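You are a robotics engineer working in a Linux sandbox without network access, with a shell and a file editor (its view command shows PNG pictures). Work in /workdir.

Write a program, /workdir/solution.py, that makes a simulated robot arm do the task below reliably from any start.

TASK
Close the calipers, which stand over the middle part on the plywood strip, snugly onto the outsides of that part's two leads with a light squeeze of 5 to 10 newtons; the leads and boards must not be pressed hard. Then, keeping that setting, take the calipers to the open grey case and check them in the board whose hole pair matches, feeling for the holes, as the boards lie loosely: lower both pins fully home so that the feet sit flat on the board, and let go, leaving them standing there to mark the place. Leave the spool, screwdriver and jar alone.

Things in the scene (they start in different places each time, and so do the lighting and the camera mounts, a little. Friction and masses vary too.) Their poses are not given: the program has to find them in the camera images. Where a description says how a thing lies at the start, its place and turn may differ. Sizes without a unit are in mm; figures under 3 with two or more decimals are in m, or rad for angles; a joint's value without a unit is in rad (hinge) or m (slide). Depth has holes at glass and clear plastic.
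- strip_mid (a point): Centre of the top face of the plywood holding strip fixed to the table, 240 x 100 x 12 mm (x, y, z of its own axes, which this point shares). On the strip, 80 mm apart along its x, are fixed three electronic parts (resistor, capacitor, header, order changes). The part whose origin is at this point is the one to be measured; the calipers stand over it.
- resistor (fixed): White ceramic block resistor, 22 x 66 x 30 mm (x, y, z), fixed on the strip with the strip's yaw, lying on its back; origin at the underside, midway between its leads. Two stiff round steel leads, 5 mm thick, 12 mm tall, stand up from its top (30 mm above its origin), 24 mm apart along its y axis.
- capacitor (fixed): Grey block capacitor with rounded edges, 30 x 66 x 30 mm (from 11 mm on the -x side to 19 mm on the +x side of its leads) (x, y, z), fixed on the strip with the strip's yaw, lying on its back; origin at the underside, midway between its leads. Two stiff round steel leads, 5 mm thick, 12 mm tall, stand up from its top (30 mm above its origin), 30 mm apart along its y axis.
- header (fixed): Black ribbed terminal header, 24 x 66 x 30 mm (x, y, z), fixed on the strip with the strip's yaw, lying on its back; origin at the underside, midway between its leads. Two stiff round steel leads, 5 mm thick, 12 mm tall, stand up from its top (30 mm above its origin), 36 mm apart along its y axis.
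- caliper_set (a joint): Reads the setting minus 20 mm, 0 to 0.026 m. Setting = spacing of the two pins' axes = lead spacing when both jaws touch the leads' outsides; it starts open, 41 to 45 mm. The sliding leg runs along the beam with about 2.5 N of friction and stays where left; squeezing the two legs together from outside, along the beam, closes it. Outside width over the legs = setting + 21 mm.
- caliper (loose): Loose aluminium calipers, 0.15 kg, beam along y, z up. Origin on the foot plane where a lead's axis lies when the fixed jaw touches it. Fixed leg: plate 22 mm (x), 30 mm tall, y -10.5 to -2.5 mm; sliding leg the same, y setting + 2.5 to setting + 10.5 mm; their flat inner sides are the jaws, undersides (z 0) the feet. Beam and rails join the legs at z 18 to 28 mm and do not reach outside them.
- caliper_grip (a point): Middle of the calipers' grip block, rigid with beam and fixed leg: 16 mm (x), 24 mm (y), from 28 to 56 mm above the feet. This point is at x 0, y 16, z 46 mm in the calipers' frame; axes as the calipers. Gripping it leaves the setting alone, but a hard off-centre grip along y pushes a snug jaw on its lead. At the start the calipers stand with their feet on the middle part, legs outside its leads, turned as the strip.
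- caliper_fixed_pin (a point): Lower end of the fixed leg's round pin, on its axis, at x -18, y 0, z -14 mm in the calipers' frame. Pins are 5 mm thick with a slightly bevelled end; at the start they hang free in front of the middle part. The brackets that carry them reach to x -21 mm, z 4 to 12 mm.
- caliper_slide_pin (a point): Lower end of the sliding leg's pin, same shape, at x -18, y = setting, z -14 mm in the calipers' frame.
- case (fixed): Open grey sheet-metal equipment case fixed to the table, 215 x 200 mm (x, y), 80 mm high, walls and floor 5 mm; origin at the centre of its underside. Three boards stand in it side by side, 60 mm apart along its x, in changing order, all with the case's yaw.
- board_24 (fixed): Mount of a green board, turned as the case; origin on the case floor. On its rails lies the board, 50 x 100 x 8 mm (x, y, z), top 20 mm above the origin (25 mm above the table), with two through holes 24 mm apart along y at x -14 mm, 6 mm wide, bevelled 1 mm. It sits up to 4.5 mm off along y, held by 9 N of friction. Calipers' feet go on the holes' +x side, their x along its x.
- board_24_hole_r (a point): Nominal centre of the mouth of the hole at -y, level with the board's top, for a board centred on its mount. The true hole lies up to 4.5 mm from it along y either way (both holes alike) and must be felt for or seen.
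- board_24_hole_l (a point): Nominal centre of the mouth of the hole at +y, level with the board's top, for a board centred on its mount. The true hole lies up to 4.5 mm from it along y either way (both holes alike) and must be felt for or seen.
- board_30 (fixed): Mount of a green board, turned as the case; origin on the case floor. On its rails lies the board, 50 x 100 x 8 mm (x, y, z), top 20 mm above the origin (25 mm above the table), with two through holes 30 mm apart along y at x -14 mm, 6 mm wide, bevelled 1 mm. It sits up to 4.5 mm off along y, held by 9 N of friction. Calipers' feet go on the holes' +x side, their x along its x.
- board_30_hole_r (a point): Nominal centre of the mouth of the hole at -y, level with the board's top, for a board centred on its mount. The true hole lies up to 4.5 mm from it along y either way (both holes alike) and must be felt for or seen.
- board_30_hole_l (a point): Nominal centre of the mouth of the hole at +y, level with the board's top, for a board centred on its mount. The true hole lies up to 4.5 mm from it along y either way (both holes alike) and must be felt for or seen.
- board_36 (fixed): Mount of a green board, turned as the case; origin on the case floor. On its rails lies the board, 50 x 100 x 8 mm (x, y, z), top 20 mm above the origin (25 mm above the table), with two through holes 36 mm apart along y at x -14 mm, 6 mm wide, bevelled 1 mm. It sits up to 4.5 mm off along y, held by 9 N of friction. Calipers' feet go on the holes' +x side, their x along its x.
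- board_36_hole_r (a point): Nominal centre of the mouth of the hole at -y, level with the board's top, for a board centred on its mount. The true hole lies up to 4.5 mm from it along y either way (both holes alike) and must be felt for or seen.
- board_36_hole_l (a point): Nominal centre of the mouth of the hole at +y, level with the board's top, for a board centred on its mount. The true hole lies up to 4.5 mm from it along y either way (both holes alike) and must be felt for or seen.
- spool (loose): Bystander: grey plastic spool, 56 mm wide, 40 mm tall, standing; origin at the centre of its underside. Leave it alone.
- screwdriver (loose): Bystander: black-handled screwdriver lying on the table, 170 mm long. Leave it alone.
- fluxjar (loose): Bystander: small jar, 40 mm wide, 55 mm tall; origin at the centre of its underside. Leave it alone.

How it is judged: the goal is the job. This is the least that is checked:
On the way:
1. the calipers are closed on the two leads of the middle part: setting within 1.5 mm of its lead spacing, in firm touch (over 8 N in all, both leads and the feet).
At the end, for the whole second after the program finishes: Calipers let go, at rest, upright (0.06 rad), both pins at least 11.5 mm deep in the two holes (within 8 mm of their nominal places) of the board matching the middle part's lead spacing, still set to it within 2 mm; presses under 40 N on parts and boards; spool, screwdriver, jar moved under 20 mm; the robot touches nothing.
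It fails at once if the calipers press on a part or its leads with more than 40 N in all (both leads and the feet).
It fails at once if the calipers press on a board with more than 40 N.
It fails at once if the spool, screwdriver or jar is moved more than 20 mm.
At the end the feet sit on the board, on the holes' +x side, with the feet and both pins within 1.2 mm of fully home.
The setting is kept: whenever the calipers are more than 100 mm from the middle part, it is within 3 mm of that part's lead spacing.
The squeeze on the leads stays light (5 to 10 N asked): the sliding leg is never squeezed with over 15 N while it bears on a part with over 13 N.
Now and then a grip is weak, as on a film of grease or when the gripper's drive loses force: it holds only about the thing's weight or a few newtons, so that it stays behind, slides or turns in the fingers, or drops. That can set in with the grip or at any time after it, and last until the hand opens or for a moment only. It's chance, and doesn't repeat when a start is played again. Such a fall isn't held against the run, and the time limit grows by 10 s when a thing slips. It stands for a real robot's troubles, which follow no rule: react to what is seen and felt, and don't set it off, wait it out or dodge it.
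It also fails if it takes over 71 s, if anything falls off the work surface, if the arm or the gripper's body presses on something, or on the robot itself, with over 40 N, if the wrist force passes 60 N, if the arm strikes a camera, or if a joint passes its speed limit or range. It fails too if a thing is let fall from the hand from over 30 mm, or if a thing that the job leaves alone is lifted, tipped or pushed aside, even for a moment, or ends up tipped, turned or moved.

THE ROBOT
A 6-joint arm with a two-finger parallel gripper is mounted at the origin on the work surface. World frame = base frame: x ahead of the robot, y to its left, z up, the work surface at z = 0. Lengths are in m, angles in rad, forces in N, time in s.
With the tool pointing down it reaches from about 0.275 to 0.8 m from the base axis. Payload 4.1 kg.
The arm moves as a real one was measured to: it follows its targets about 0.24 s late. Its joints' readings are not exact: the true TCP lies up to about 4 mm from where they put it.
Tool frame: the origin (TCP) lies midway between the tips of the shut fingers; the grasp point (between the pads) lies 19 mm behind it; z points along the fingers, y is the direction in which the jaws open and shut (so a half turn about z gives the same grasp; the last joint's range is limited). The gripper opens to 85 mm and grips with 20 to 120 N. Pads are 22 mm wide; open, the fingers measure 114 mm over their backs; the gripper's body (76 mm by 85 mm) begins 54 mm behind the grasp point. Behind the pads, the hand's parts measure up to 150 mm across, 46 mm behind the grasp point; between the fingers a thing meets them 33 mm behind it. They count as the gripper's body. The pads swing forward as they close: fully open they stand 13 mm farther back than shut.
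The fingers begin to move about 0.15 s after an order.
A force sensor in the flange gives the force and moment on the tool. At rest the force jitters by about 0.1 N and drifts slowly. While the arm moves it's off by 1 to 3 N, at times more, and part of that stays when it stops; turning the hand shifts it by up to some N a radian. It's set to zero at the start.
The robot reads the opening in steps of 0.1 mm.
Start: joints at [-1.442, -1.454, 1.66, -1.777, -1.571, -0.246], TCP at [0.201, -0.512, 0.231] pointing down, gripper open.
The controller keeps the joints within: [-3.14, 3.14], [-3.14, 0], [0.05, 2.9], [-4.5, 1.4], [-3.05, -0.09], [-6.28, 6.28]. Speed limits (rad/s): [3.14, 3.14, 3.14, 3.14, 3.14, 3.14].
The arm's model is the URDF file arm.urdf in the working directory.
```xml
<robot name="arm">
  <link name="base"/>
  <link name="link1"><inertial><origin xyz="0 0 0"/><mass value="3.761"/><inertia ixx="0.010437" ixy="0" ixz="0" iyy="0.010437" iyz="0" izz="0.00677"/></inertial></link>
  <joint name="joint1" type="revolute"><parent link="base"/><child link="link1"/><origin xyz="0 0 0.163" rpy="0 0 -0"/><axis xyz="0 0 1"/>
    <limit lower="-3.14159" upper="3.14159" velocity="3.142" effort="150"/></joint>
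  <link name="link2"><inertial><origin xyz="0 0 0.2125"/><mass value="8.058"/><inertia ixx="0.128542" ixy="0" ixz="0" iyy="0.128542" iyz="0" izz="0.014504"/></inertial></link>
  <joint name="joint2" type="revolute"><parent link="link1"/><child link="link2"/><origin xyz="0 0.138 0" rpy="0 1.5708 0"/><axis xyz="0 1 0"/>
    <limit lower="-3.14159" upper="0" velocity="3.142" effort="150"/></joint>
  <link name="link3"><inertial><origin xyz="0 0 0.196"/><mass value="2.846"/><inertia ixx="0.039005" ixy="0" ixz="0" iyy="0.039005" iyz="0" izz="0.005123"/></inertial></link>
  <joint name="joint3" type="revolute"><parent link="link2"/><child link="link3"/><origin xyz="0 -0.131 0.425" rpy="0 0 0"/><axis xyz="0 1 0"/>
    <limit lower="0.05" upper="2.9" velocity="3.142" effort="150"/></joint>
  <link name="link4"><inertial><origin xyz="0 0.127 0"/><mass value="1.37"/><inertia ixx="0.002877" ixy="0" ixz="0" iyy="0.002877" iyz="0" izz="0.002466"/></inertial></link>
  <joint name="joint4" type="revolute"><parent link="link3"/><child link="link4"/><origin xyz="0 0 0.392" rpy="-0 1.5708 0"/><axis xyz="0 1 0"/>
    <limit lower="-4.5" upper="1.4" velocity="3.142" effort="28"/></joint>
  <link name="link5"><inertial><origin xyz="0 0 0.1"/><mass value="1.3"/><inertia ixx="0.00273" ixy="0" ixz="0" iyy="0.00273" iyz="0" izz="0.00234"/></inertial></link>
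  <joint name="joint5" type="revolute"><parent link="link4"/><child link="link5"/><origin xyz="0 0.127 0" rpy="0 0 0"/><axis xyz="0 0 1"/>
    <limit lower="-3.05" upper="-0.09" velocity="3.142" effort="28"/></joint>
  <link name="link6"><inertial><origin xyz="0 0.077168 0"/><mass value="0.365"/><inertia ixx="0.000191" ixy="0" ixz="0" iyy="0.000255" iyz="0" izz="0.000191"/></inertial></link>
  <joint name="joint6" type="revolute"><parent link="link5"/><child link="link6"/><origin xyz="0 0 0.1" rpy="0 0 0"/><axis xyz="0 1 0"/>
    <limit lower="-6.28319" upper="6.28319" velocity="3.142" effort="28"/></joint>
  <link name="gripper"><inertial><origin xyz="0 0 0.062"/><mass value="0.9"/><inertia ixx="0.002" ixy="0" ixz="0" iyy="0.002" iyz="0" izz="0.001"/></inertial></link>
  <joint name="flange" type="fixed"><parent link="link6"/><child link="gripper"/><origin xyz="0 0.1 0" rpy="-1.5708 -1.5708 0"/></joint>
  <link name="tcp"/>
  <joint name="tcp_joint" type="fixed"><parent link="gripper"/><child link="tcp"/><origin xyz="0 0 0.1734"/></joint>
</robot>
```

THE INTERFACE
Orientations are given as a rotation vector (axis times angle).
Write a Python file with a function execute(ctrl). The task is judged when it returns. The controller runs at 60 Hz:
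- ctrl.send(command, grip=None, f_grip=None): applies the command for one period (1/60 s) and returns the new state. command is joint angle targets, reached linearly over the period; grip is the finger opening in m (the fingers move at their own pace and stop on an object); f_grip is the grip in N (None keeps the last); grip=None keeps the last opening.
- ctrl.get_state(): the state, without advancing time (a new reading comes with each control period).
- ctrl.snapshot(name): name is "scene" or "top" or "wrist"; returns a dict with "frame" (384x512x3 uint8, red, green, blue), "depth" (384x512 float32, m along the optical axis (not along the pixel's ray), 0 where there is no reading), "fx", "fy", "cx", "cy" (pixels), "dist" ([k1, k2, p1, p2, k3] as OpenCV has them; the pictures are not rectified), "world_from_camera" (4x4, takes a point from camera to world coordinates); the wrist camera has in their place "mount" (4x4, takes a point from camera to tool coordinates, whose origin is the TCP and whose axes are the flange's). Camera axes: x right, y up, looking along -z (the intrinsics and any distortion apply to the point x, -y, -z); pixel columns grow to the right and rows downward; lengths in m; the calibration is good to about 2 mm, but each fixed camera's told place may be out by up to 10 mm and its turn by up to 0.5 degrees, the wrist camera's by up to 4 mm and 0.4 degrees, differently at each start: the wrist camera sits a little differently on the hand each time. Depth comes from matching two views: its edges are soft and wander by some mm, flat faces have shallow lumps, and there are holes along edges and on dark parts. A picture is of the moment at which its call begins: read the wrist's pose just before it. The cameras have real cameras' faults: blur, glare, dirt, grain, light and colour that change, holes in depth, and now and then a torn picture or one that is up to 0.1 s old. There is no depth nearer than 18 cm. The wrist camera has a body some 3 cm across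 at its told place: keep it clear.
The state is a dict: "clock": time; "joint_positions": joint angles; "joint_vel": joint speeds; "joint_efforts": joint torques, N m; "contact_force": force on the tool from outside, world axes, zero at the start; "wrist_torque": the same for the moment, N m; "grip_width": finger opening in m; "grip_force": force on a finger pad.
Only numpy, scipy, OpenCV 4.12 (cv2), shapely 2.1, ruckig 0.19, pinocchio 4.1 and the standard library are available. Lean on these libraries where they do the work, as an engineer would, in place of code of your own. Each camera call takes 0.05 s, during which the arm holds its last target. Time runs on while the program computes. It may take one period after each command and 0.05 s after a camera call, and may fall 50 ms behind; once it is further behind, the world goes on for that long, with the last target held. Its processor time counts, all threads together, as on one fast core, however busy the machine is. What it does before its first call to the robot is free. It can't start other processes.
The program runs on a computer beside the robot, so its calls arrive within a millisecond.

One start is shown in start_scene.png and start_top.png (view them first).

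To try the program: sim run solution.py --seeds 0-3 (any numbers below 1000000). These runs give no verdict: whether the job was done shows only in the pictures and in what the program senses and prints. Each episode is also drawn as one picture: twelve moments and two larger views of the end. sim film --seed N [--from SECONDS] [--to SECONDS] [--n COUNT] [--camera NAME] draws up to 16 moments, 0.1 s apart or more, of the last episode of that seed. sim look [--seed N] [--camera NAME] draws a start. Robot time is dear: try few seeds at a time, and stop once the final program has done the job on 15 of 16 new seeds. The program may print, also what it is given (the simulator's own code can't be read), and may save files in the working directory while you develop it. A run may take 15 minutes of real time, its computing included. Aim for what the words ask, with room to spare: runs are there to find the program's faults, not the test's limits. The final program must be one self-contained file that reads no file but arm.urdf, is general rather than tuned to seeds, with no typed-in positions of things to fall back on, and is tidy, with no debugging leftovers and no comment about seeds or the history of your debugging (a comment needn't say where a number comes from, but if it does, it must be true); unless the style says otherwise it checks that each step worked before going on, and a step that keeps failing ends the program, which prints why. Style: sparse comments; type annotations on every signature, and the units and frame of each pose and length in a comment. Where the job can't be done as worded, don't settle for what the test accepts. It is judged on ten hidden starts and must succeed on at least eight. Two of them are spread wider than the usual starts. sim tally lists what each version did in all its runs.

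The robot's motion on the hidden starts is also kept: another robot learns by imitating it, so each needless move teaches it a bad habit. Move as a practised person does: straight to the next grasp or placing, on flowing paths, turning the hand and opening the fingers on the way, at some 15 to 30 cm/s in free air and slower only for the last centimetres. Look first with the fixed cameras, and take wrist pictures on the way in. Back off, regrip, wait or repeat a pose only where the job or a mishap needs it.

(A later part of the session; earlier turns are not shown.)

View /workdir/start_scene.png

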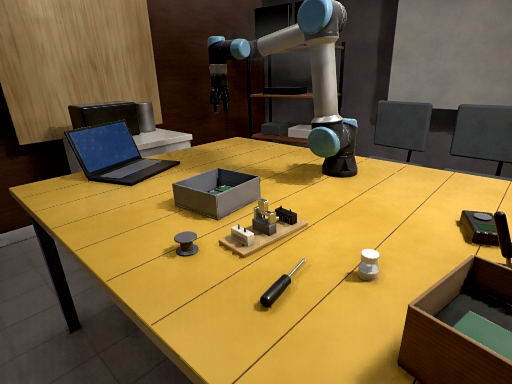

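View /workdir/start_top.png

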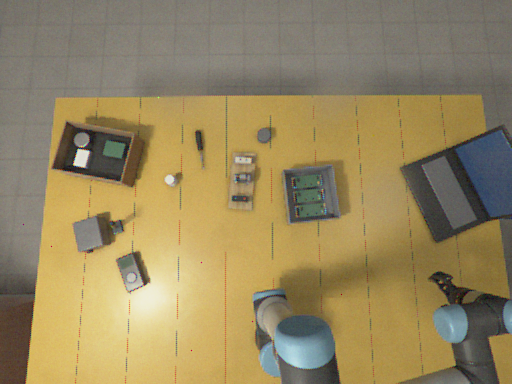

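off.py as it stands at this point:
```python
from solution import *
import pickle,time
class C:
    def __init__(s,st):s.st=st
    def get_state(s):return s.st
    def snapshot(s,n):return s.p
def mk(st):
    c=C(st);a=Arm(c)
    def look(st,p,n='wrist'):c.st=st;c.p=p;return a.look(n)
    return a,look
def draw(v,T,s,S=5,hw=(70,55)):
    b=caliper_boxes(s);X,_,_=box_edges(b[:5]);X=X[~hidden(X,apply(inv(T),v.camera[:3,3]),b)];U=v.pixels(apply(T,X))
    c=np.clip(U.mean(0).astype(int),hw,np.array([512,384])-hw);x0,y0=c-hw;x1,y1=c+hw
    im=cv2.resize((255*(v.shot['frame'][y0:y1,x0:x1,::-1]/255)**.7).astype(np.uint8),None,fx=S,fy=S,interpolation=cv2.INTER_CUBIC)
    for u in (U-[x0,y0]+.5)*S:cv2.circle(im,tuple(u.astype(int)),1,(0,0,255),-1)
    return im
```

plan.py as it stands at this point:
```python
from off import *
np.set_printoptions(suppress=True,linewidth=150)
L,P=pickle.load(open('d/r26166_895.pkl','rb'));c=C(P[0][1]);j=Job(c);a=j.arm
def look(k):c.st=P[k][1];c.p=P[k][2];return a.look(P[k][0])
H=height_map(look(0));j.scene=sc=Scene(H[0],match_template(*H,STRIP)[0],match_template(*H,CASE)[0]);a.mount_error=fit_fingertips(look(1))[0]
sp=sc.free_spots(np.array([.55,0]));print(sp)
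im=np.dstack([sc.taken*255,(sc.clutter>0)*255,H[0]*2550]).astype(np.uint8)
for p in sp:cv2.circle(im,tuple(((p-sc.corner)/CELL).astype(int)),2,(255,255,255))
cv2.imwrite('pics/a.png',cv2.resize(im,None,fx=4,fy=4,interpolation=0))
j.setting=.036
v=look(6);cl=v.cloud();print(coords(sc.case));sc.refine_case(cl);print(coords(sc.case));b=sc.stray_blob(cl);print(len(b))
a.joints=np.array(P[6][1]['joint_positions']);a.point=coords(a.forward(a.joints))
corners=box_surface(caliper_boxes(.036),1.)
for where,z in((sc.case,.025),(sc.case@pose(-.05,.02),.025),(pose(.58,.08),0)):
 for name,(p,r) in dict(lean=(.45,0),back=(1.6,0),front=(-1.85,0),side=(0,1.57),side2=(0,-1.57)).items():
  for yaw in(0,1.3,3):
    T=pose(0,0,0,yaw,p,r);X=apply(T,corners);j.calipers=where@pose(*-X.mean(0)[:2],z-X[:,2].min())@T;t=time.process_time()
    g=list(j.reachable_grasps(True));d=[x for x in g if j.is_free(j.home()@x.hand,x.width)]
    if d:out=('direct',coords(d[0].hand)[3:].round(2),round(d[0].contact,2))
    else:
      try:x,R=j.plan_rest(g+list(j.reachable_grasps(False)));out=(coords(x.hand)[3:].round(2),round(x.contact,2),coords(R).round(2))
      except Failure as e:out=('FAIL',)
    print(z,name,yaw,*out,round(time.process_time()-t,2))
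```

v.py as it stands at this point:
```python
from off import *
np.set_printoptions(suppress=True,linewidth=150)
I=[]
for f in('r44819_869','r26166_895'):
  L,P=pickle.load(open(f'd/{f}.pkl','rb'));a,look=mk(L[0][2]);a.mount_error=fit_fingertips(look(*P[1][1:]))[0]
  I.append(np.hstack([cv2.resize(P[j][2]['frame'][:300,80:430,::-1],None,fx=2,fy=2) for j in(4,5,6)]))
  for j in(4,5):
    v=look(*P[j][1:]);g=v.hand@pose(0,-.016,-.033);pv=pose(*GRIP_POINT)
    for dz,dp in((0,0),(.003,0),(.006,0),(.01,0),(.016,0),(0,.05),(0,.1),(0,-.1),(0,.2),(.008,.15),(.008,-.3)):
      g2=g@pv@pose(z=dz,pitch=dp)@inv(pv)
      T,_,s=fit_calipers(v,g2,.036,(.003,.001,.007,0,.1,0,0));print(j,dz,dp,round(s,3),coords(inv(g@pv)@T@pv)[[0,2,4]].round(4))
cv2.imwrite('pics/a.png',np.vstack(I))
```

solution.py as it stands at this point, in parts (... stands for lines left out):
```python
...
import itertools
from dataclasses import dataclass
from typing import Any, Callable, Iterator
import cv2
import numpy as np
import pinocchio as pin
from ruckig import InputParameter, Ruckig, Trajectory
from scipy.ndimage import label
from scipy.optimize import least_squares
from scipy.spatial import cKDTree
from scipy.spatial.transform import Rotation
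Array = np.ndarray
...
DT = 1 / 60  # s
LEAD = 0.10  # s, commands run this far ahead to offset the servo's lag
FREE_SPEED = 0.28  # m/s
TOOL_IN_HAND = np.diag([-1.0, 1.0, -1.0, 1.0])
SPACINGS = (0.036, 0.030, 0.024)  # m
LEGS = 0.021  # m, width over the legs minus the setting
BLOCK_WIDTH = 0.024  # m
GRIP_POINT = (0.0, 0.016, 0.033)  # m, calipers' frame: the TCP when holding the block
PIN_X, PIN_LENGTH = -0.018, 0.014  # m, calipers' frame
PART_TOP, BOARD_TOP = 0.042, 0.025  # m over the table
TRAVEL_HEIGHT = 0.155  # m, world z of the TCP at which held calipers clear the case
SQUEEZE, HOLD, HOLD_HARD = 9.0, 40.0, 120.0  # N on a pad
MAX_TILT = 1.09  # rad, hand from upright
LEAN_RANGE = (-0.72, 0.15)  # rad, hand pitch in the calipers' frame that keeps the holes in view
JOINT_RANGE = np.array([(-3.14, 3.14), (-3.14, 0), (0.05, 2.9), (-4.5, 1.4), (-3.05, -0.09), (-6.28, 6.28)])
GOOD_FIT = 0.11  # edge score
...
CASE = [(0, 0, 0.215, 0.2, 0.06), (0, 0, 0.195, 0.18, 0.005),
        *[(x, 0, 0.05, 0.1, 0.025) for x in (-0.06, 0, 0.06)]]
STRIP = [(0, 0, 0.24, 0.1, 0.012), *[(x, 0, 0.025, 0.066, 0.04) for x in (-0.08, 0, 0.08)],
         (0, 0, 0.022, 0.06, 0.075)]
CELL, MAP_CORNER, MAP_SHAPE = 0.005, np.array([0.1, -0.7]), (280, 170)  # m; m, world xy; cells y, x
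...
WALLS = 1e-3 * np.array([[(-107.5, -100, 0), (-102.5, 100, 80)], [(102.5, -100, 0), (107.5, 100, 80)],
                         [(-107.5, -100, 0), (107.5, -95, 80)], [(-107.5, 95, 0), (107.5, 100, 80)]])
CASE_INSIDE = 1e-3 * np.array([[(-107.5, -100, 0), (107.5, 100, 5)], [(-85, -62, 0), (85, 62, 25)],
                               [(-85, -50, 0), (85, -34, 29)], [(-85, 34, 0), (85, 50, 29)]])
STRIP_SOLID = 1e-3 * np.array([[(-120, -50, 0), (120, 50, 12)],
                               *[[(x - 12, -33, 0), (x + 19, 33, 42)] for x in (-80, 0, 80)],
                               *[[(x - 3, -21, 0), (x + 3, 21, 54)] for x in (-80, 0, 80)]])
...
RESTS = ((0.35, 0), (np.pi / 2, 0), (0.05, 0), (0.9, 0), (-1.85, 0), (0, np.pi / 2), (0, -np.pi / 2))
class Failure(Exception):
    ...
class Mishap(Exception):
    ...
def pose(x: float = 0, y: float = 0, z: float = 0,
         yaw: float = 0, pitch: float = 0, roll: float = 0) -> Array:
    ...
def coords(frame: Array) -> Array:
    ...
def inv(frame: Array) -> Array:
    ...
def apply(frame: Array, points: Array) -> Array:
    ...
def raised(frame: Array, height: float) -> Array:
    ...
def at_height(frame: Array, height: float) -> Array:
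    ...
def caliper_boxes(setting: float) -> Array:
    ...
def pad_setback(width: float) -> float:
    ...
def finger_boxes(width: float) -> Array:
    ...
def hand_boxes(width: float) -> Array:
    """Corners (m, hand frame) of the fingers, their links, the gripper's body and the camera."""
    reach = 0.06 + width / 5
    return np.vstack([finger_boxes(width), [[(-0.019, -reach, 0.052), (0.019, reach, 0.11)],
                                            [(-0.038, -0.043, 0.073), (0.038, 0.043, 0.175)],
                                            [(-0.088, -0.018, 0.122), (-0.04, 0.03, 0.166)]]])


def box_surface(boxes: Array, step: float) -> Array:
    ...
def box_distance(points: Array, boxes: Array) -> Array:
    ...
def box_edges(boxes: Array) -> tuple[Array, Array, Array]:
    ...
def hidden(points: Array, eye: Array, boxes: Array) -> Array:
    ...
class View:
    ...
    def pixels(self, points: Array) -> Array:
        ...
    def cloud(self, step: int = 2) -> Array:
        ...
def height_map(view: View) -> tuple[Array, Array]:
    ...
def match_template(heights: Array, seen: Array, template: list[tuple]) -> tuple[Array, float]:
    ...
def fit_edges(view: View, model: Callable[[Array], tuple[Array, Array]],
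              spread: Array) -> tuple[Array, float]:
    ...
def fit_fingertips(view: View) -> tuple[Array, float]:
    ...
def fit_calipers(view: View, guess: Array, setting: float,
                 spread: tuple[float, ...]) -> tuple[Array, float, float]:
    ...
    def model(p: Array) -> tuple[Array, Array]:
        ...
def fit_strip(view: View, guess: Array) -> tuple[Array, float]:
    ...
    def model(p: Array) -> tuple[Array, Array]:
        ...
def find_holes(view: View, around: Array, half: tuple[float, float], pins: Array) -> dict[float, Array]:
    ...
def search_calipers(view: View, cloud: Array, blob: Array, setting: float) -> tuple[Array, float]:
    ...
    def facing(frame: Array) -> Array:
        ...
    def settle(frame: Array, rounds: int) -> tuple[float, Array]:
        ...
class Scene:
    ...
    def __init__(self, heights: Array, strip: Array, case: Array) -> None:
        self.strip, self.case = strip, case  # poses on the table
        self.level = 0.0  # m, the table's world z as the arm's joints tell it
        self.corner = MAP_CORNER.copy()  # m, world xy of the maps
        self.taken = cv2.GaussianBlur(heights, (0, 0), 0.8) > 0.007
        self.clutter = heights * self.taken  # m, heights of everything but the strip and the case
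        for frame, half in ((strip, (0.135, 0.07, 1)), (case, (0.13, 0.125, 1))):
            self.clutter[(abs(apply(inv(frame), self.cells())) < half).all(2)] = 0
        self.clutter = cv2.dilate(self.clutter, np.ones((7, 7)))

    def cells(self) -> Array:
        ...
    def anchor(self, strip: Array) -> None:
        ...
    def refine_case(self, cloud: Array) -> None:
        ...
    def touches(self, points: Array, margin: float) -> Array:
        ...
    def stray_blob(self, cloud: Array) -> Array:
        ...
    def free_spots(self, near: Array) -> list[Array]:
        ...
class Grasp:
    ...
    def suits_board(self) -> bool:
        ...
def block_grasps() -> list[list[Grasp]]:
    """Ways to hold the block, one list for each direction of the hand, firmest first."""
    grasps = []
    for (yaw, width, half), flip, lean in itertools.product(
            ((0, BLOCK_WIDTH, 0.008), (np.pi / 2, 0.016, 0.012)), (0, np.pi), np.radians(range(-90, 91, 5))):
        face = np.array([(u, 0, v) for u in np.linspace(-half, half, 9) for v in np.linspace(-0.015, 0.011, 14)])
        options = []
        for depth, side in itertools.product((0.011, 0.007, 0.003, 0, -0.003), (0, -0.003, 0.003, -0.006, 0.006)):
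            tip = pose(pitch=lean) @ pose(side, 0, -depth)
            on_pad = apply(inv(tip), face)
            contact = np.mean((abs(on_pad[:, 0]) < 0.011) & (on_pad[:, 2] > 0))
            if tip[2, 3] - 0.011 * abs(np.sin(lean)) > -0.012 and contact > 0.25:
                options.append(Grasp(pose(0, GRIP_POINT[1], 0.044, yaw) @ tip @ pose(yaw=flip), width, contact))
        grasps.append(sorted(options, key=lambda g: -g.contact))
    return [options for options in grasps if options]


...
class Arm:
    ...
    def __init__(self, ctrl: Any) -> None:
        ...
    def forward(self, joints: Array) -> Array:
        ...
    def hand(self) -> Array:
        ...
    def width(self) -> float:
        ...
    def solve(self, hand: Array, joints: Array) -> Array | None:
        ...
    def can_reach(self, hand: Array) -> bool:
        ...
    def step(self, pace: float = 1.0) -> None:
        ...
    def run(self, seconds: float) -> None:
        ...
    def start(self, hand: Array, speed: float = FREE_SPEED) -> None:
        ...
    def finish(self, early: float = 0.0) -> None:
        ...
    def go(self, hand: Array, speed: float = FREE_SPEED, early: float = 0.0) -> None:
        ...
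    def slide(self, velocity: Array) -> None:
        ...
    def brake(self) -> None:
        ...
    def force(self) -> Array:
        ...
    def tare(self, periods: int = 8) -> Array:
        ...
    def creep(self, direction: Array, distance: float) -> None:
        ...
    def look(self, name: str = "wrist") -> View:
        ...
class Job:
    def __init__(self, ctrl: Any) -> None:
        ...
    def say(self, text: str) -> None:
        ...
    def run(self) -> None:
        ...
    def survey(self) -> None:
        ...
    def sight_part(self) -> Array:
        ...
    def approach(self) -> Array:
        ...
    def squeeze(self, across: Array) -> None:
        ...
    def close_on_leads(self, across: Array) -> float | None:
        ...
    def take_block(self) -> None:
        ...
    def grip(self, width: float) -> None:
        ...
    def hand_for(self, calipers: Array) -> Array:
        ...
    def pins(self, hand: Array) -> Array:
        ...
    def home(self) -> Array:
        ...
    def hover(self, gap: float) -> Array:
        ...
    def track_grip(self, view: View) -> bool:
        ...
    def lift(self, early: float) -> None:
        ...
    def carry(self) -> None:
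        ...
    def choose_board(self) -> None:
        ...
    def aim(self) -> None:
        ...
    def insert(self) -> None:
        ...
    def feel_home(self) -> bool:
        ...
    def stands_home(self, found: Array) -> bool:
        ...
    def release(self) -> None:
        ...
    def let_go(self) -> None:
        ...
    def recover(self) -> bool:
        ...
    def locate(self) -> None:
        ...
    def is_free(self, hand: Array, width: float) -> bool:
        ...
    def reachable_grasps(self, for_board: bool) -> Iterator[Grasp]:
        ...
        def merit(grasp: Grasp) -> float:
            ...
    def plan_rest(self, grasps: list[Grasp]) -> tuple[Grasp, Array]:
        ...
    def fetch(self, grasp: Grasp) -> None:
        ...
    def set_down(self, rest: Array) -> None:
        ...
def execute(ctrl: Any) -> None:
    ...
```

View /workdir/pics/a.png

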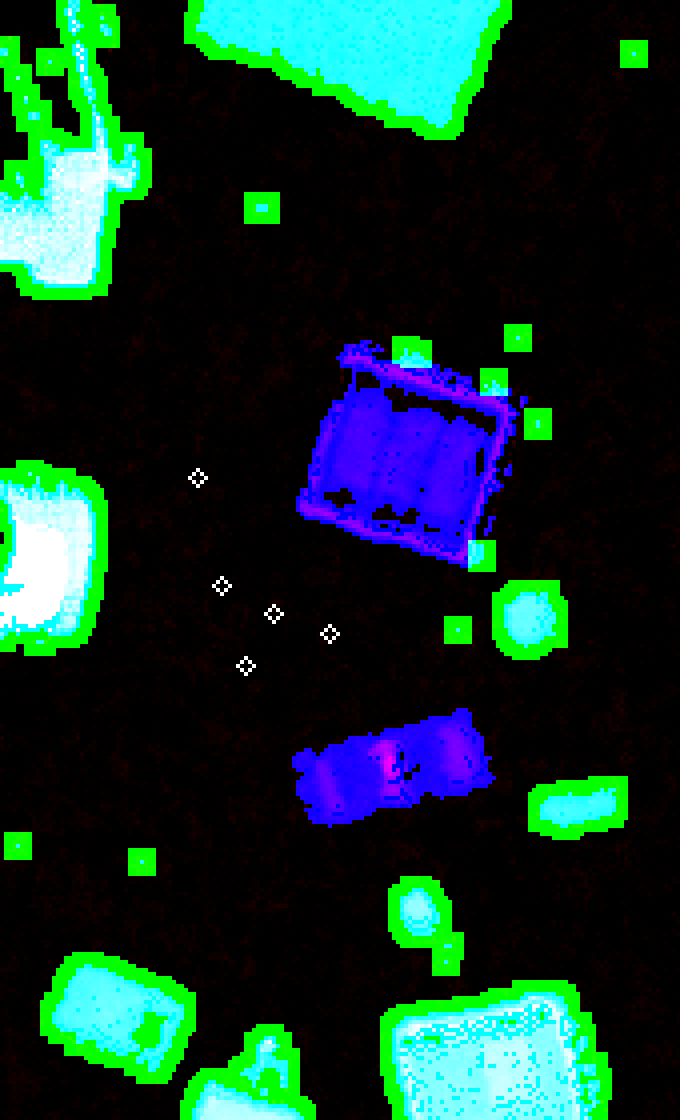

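```bash
cd /workdir; python3 - <<'E'
s=open('solution.py').read()
def rep(a,b):
    global s
    assert s.count(a)==1,(s.count(a),a)
    s=s.replace(a,b)
rep("        self.taken = cv2.GaussianBlur(heights, (0, 0), 0.8) > 0.007\n","""        lumps = label(heights > 0.006, np.ones((3, 3)))[0]
        self.taken = (lumps > 0) & (np.bincount(lumps.ravel())[lumps] >= 15)
""")
rep("((strip, (0.135, 0.07, 1)), (case, (0.13, 0.125, 1)))","((strip, (0.14, 0.07, 1)), (case, (0.145, 0.14, 1)))")
rep("    grasps = []\n","    grasps = []\n    body = np.array([[(-0.021, -0.0105, -0.014), (0.011, 0.0465, 0.03)]])  # m, all below the block\n")
rep("range(-90, 91, 5)","range(-120, 121, 5)")
rep("        options = []\n","        options, fingers = [], box_surface(finger_boxes(width), 0.008)\n")
rep("""            if tip[2, 3] - 0.011 * abs(np.sin(lean)) > -0.012 and contact > 0.25:
                options.append(Grasp(pose(0, GRIP_POINT[1], 0.044, yaw) @ tip @ pose(yaw=flip), width, contact))
""","""            hand = pose(0, GRIP_POINT[1], 0.044, yaw) @ tip @ pose(yaw=flip)
            if contact > 0.2 and box_distance(apply(hand, fingers), body).min() > 0.002:
                options.append(Grasp(hand, width, contact))
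""")
rep("(0.011, 0.007, 0.003, 0, -0.003)","(0.011, 0.007, 0.003, 0.001, -0.001, -0.003)")
open('solution.py','w').write(s)
E
OMP_NUM_THREADS=1 python3 plan.py | cut -c1-120
sed '/^corners=/,$d' plan.py > p2.py; cat >> p2.py <<'E'
corners=box_surface(caliper_boxes(.036),1.)
for p,lo,hi in((1.6,-.75,-.5),(-1.85,.75,1.05)):
  T=pose(0,0,0,0,p,0);X=apply(T,corners);C_=pose(.45,.07,0,0 if p>0 else 3.14)@pose(*-X.mean(0)[:2],-X[:,2].min())@T
  for o in j.grasps:
    if o[0].hand[1,1]>.9 and lo<coords(o[0].hand)[4]<hi and o[0].hand[2,2]>0:
      for g in o:
        h=C_@g.hand
        if apply(h,box_surface(finger_boxes(.04),1))[:,2].min()>.0015:
          print(p,coords(g.hand)[4].round(2),round(g.contact,2),h[2,2].round(2),a.can_reach(h),[round(a.data.oMi[i].translation[2],3) for i in(4,5,6)],j.is_free(h,g.width),j.is_free(j.home()@g.hand,g.width),a.can_reach(j.home()@g.hand));break
E
python3 p2.py
```

```text
[array([0.5125, 0.0875]), array([0.4425, 0.0675]), array([0.3775, 0.0325]), array([0.4025, 0.1275]), array([ 0.3475, -0.
[ 0.6075     -0.1275      0.          0.34906585 -0.          0.        ]
[ 0.6095018  -0.13449874  0.          0.31542867 -0.          0.        ]
797
0.025 lean 0 direct [ 0.   -0.09 -0.  ] 0.83 0.14
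0.025 lean 1.3 direct [ 0.   -0.09 -0.  ] 0.83 0.17
0.025 lean 3 direct [ 0.   -0.09 -0.  ] 0.83 0.16
0.025 back 0 [ 0.   -1.22 -0.  ] 0.52 [ 0.37 -0.23  0.01 -1.22  0.35  0.  ] 0.69
0.025 back 1.3 [ 0.   -1.22 -0.  ] 0.43 [ 0.37 -0.23  0.01 -1.22  0.35  0.  ] 0.69
0.025 back 3 [ 0.   -1.22 -0.  ] 0.43 [ 0.37 -0.23  0.01 -1.22  0.35  0.  ] 0.84
0.025 front 0 [0.   1.48 0.  ] 0.53 [ 0.4  -0.21  0.02 -1.22 -1.29 -3.14] 0.51
0.025 front 1.3 [0.   1.48 0.  ] 0.44 [ 0.4  -0.21  0.02 -1.22 -1.29 -3.14] 0.4
0.025 front 3 [0.   1.48 0.  ] 0.53 [ 0.4  -0.21  0.02 -1.22 -1.29 -3.14] 0.52
0.025 side 0 [ 1.57  1.05 -0.  ] 0.55 [ 0.37 -0.22  0.01 -1.92  0.35  0.  ] 0.48
0.025 side 1.3 [ 1.57  1.05 -0.  ] 0.55 [ 0.37 -0.22  0.01 -1.92  0.35  0.  ] 0.74
0.025 side 3 [ 1.57  1.05 -0.  ] 0.55 [ 0.37 -0.22  0.01 -1.92  0.35  0.  ] 0.6
0.025 side2 0 [ 1.57 -1.05  0.  ] 0.57 [ 0.35 -0.16  0.01 -1.1   0.35  0.  ] 0.52
0.025 side2 1.3 [ 1.57 -1.05  0.  ] 0.46 [ 0.35 -0.16  0.01 -1.1   0.35  0.  ] 0.92
0.025 side2 3 [ 1.57 -1.05  0.  ] 0.57 [ 0.35 -0.16  0.01 -1.1   0.35  0.  ] 0.81
0.025 lean 0 direct [ 0.   -0.09 -0.  ] 0.83 0.17
0.025 lean 1.3 direct [ 0.   -0.09 -0.  ] 0.83 0.17
0.025 lean 3 direct [ 0.   -0.09 -0.  ] 0.83 0.14
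0.025 back 0 direct [ 0.  -0.7 -0. ] 0.33 0.05
0.025 back 1.3 [ 0.  -1.4 -0. ] 0.27 [0.53 0.08 0.01 0.87 0.35 0.  ] 0.55
0.025 back 3 FAIL 0.38
0.025 front 0 [3.14 1.22 3.14] 0.49 [ 0.4  -0.21  0.02 -1.22 -1.29 -3.14] 0.34
0.025 front 1.3 FAIL 0.55
0.025 front 3 [0.   1.48 0.  ] 0.44 [ 0.4  -0.21  0.02 -1.22 -1.29 -3.14] 0.58
0.025 side 0 [ 1.57  1.05 -0.  ] 0.4 [ 0.37 -0.22  0.01 -1.92  0.35  0.  ] 0.99
0.025 side 1.3 [ 1.57  1.05 -0.  ] 0.57 [ 0.37 -0.22  0.01 -1.92  0.35  0.  ] 0.72
0.025 side 3 [ 1.57  1.05 -0.  ] 0.4 [ 0.37 -0.22  0.01 -1.92  0.35  0.  ] 0.59
0.025 side2 0 [ 1.57 -1.05  0.  ] 0.46 [ 0.35 -0.16  0.01 -1.1   0.35  0.  ] 0.63
0.025 side2 1.3 FAIL 0.64
0.025 side2 3 FAIL 1.11
0 lean 0 direct [ 0.   -0.09 -0.  ] 0.83 0.16
0 lean 1.3 direct [ 0.   -0.09 -0.  ] 0.83 0.17
0 lean 3 direct [ 0.   -0.09 -0.  ] 0.83 0.16
0 back 0 [ 0.   -1.22 -0.  ] 0.52 [ 0.37 -0.23  0.01 -1.22  0.35  0.  ] 0.73
0 back 1.3 [ 0.   -1.22 -0.  ] 0.52 [ 0.37 -0.23  0.01 -1.22  0.35  0.  ] 0.76
0 back 3 [ 0.   -1.22 -0.  ] 0.52 [ 0.37 -0.23  0.01 -1.22  0.35  0.  ] 0.9
0 front 0 [0.   1.48 0.  ] 0.53 [ 0.4  -0.21  0.02 -1.22 -1.29 -3.14] 0.8
0 front 1.3 [0.   1.48 0.  ] 0.53 [ 0.4  -0.21  0.02 -1.22 -1.29 -3.14] 0.74
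0 front 3 [0.   1.48 0.  ] 0.53 [ 0.4  -0.21  0.02 -1.22 -1.29 -3.14] 0.69
0 side 0 [ 1.57  1.22 -0.  ] 0.66 [ 0.39 -0.21  0.01  0.35 -0.    1.57] 1.01
0 side 1.3 [ 1.57  1.05 -0.  ] 0.57 [ 0.37 -0.22  0.01 -1.92  0.35  0.  ] 0.93
0 side 3 [ 1.57  1.05 -0.  ] 0.57 [ 0.37 -0.22  0.01 -1.92  0.35  0.  ] 1.29
0 side2 0 [ 1.57 -1.05  0.  ] 0.57 [ 0.35 -0.16  0.01 -1.1   0.35  0.  ] 1.15
0 side2 1.3 [ 1.57 -1.05  0.  ] 0.57 [ 0.35 -0.16  0.01 -1.1   0.35  0.  ] 1.04
0 side2 3 [ 1.57 -1.05  0.  ] 0.34 [ 0.35 -0.16  0.01 -1.1   0.35  0.  ] 0.95
[array([0.5125, 0.0875]), array([0.4425, 0.0675]), array([0.3775, 0.0325]), array([0.4025, 0.1275]), array([ 0.3475, -0.1025])]
[ 0.6075     -0.1275      0.          0.34906585 -0.          0.        ]
[ 0.6095018  -0.13449874  0.          0.31542867 -0.          0.        ]
797
1.6 -0.7 0.48 0.62 True [np.float64(0.259), np.float64(0.259), np.float64(0.181)] True True True
1.6 -0.61 0.48 0.55 True [np.float64(0.245), np.float64(0.245), np.float64(0.162)] True True True
1.6 -0.52 0.48 0.47 True [np.float64(0.229), np.float64(0.229), np.float64(0.142)] True True True
-1.85 0.79 0.49 0.48 True [np.float64(0.232), np.float64(0.232), np.float64(0.145)] False True True
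-1.85 0.87 0.44 0.56 True [np.float64(0.247), np.float64(0.247), np.float64(0.164)] False True True
-1.85 0.96 0.53 0.63 True [np.float64(0.259), np.float64(0.259), np.float64(0.182)] False True True
-1.85 1.05 0.53 0.69 True [np.float64(0.271), np.float64(0.271), np.float64(0.199)] False False True
```

```bash
cd /workdir; sed -i 's/\[(-0.088, -0.018, 0.122), (-0.04, 0.03, 0.166)\]/[(-0.085, -0.013, 0.125), (-0.046, 0.026, 0.163)]/' solution.py
cat > plan.py <<'E'
from off import *
import sys
np.set_printoptions(suppress=True,linewidth=150)
rng=np.random.default_rng(1)
for f in ('r26166_895','r44819_869','r79861_641'):
  L,P=pickle.load(open(f'd/{f}.pkl','rb'));c=C(P[0][1]);j=Job(c);a=j.arm
  def look(k):c.st=P[k][1];c.p=P[k][2];return a.look(P[k][0])
  H=height_map(look(0));j.scene=sc=Scene(H[0],match_template(*H,STRIP)[0],match_template(*H,CASE)[0]);j.setting=.03
  j.holes=sc.case@pose(-.074 if f[1]=='2' else .046,0,.025)
  a.joints=np.array(P[3][1]['joint_positions']);a.point=coords(a.forward(a.joints))
  corners=box_surface(caliper_boxes(.03),1.)
  def lay(where,z,yaw,p,r):
    T=pose(0,0,0,yaw,p,r);X=apply(T,corners);return where@pose(*-X.mean(0)[:2],z-X[:,2].min())@T
  mid=pose(*(sc.strip[:2,3]*.65+sc.case[:2,3]*.35))
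  for wn in('case','table'):
   for name,(p,r) in dict(lean=(.45,0),back=(1.6,0),front=(-1.85,0),side=(0,1.57),side2=(0,-1.57)).items():
    res=[]
    for k in range(4):
      j.calipers=lay(sc.case@pose(rng.uniform(-.06,.06),rng.uniform(-.03,.03)),.025,rng.normal()*.7,p,r) if wn=='case' else lay(mid,0,rng.normal()*.7,p,r)
      seq=''
      for it in range(4):
        g=list(j.reachable_grasps(True));d=[x for x in g if j.is_free(j.home()@x.hand,x.width)]
        if d:seq+='OK';break
        try:x,R=j.plan_rest(g+list(j.reachable_grasps(False)))
        except Failure:seq+='FAIL%d'%len(list(j.reachable_grasps(False)));break
        if R[0,2]**2+R[1,2]**2<.7 or R[2,0]<-.9:seq+='b ';j.calipers=lay(pose(*R[:2,3]),0,np.arctan2(R[1,1],R[0,1])-np.pi/2,1.6,0)
        else:seq+='s ';j.calipers=R
      res.append(seq)
    print(f,wn,name,res)
E
OMP_NUM_THREADS=1 python3 plan.py
```

```text
r26166_895 case lean ['OK', 'OK', 'OK', 'OK']
r26166_895 case back ['b OK', 'b OK', 'b OK', 'b OK']
r26166_895 case front ['s b OK', 's b OK', 'FAIL0', 's b OK']
r26166_895 case side ['b OK', 'b OK', 'b OK', 'b OK']
r26166_895 case side2 ['b OK', 'b OK', 'FAIL0', 'FAIL0']
r26166_895 table lean ['OK', 'OK', 'OK', 'OK']
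r26166_895 table back ['FAIL0', 'b OK', 'FAIL0', 'b OK']
r26166_895 table front ['s b OK', 's b OK', 'b OK', 's b OK']
r26166_895 table side ['b OK', 'b OK', 'b OK', 'b OK']
r26166_895 table side2 ['b OK', 'b OK', 'b OK', 'b OK']
r44819_869 case lean ['OK', 'OK', 'OK', 'OK']
r44819_869 case back ['b b b b ', 'OK', 'b OK', 'FAIL0']
r44819_869 case front ['s b OK', 'b OK', 'FAIL0', 's b OK']
r44819_869 case side ['b b b b ', 'b b b b ', 'b b b b ', 'b b b b ']
r44819_869 case side2 ['b OK', 'b OK', 'b OK', 'b OK']
r44819_869 table lean ['OK', 'OK', 'OK', 'OK']
r44819_869 table back ['OK', 'OK', 'OK', 'OK']
r44819_869 table front ['s b OK', 's b OK', 's b OK', 's b OK']
r44819_869 table side ['b b b b ', 'b b b b ', 'b b b b ', 'b b b b ']
r44819_869 table side2 ['b OK', 'b OK', 'b OK', 'b OK']
r79861_641 case lean ['OK', 'OK', 'OK', 'OK']
r79861_641 case back ['b OK', 'FAIL0', 'b OK', 'FAIL0']
r79861_641 case front ['s b OK', 's b OK', 'FAIL0', 's b OK']
r79861_641 case side ['b OK', 'b OK', 'b OK', 'b OK']
r79861_641 case side2 ['b OK', 'b OK', 'b OK', 'FAIL0']
r79861_641 table lean ['OK', 'OK', 'OK', 'OK']
r79861_641 table back ['FAIL0', 'FAIL0', 'FAIL0', 'FAIL0']
r79861_641 table front ['FAIL0', 'FAIL0', 'FAIL0', 'FAIL0']
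r79861_641 table side ['FAIL0', 'FAIL0', 'FAIL0', 'FAIL0']
r79861_641 table side2 ['b OK', 'FAIL0', 's b OK', 'b OK']
```

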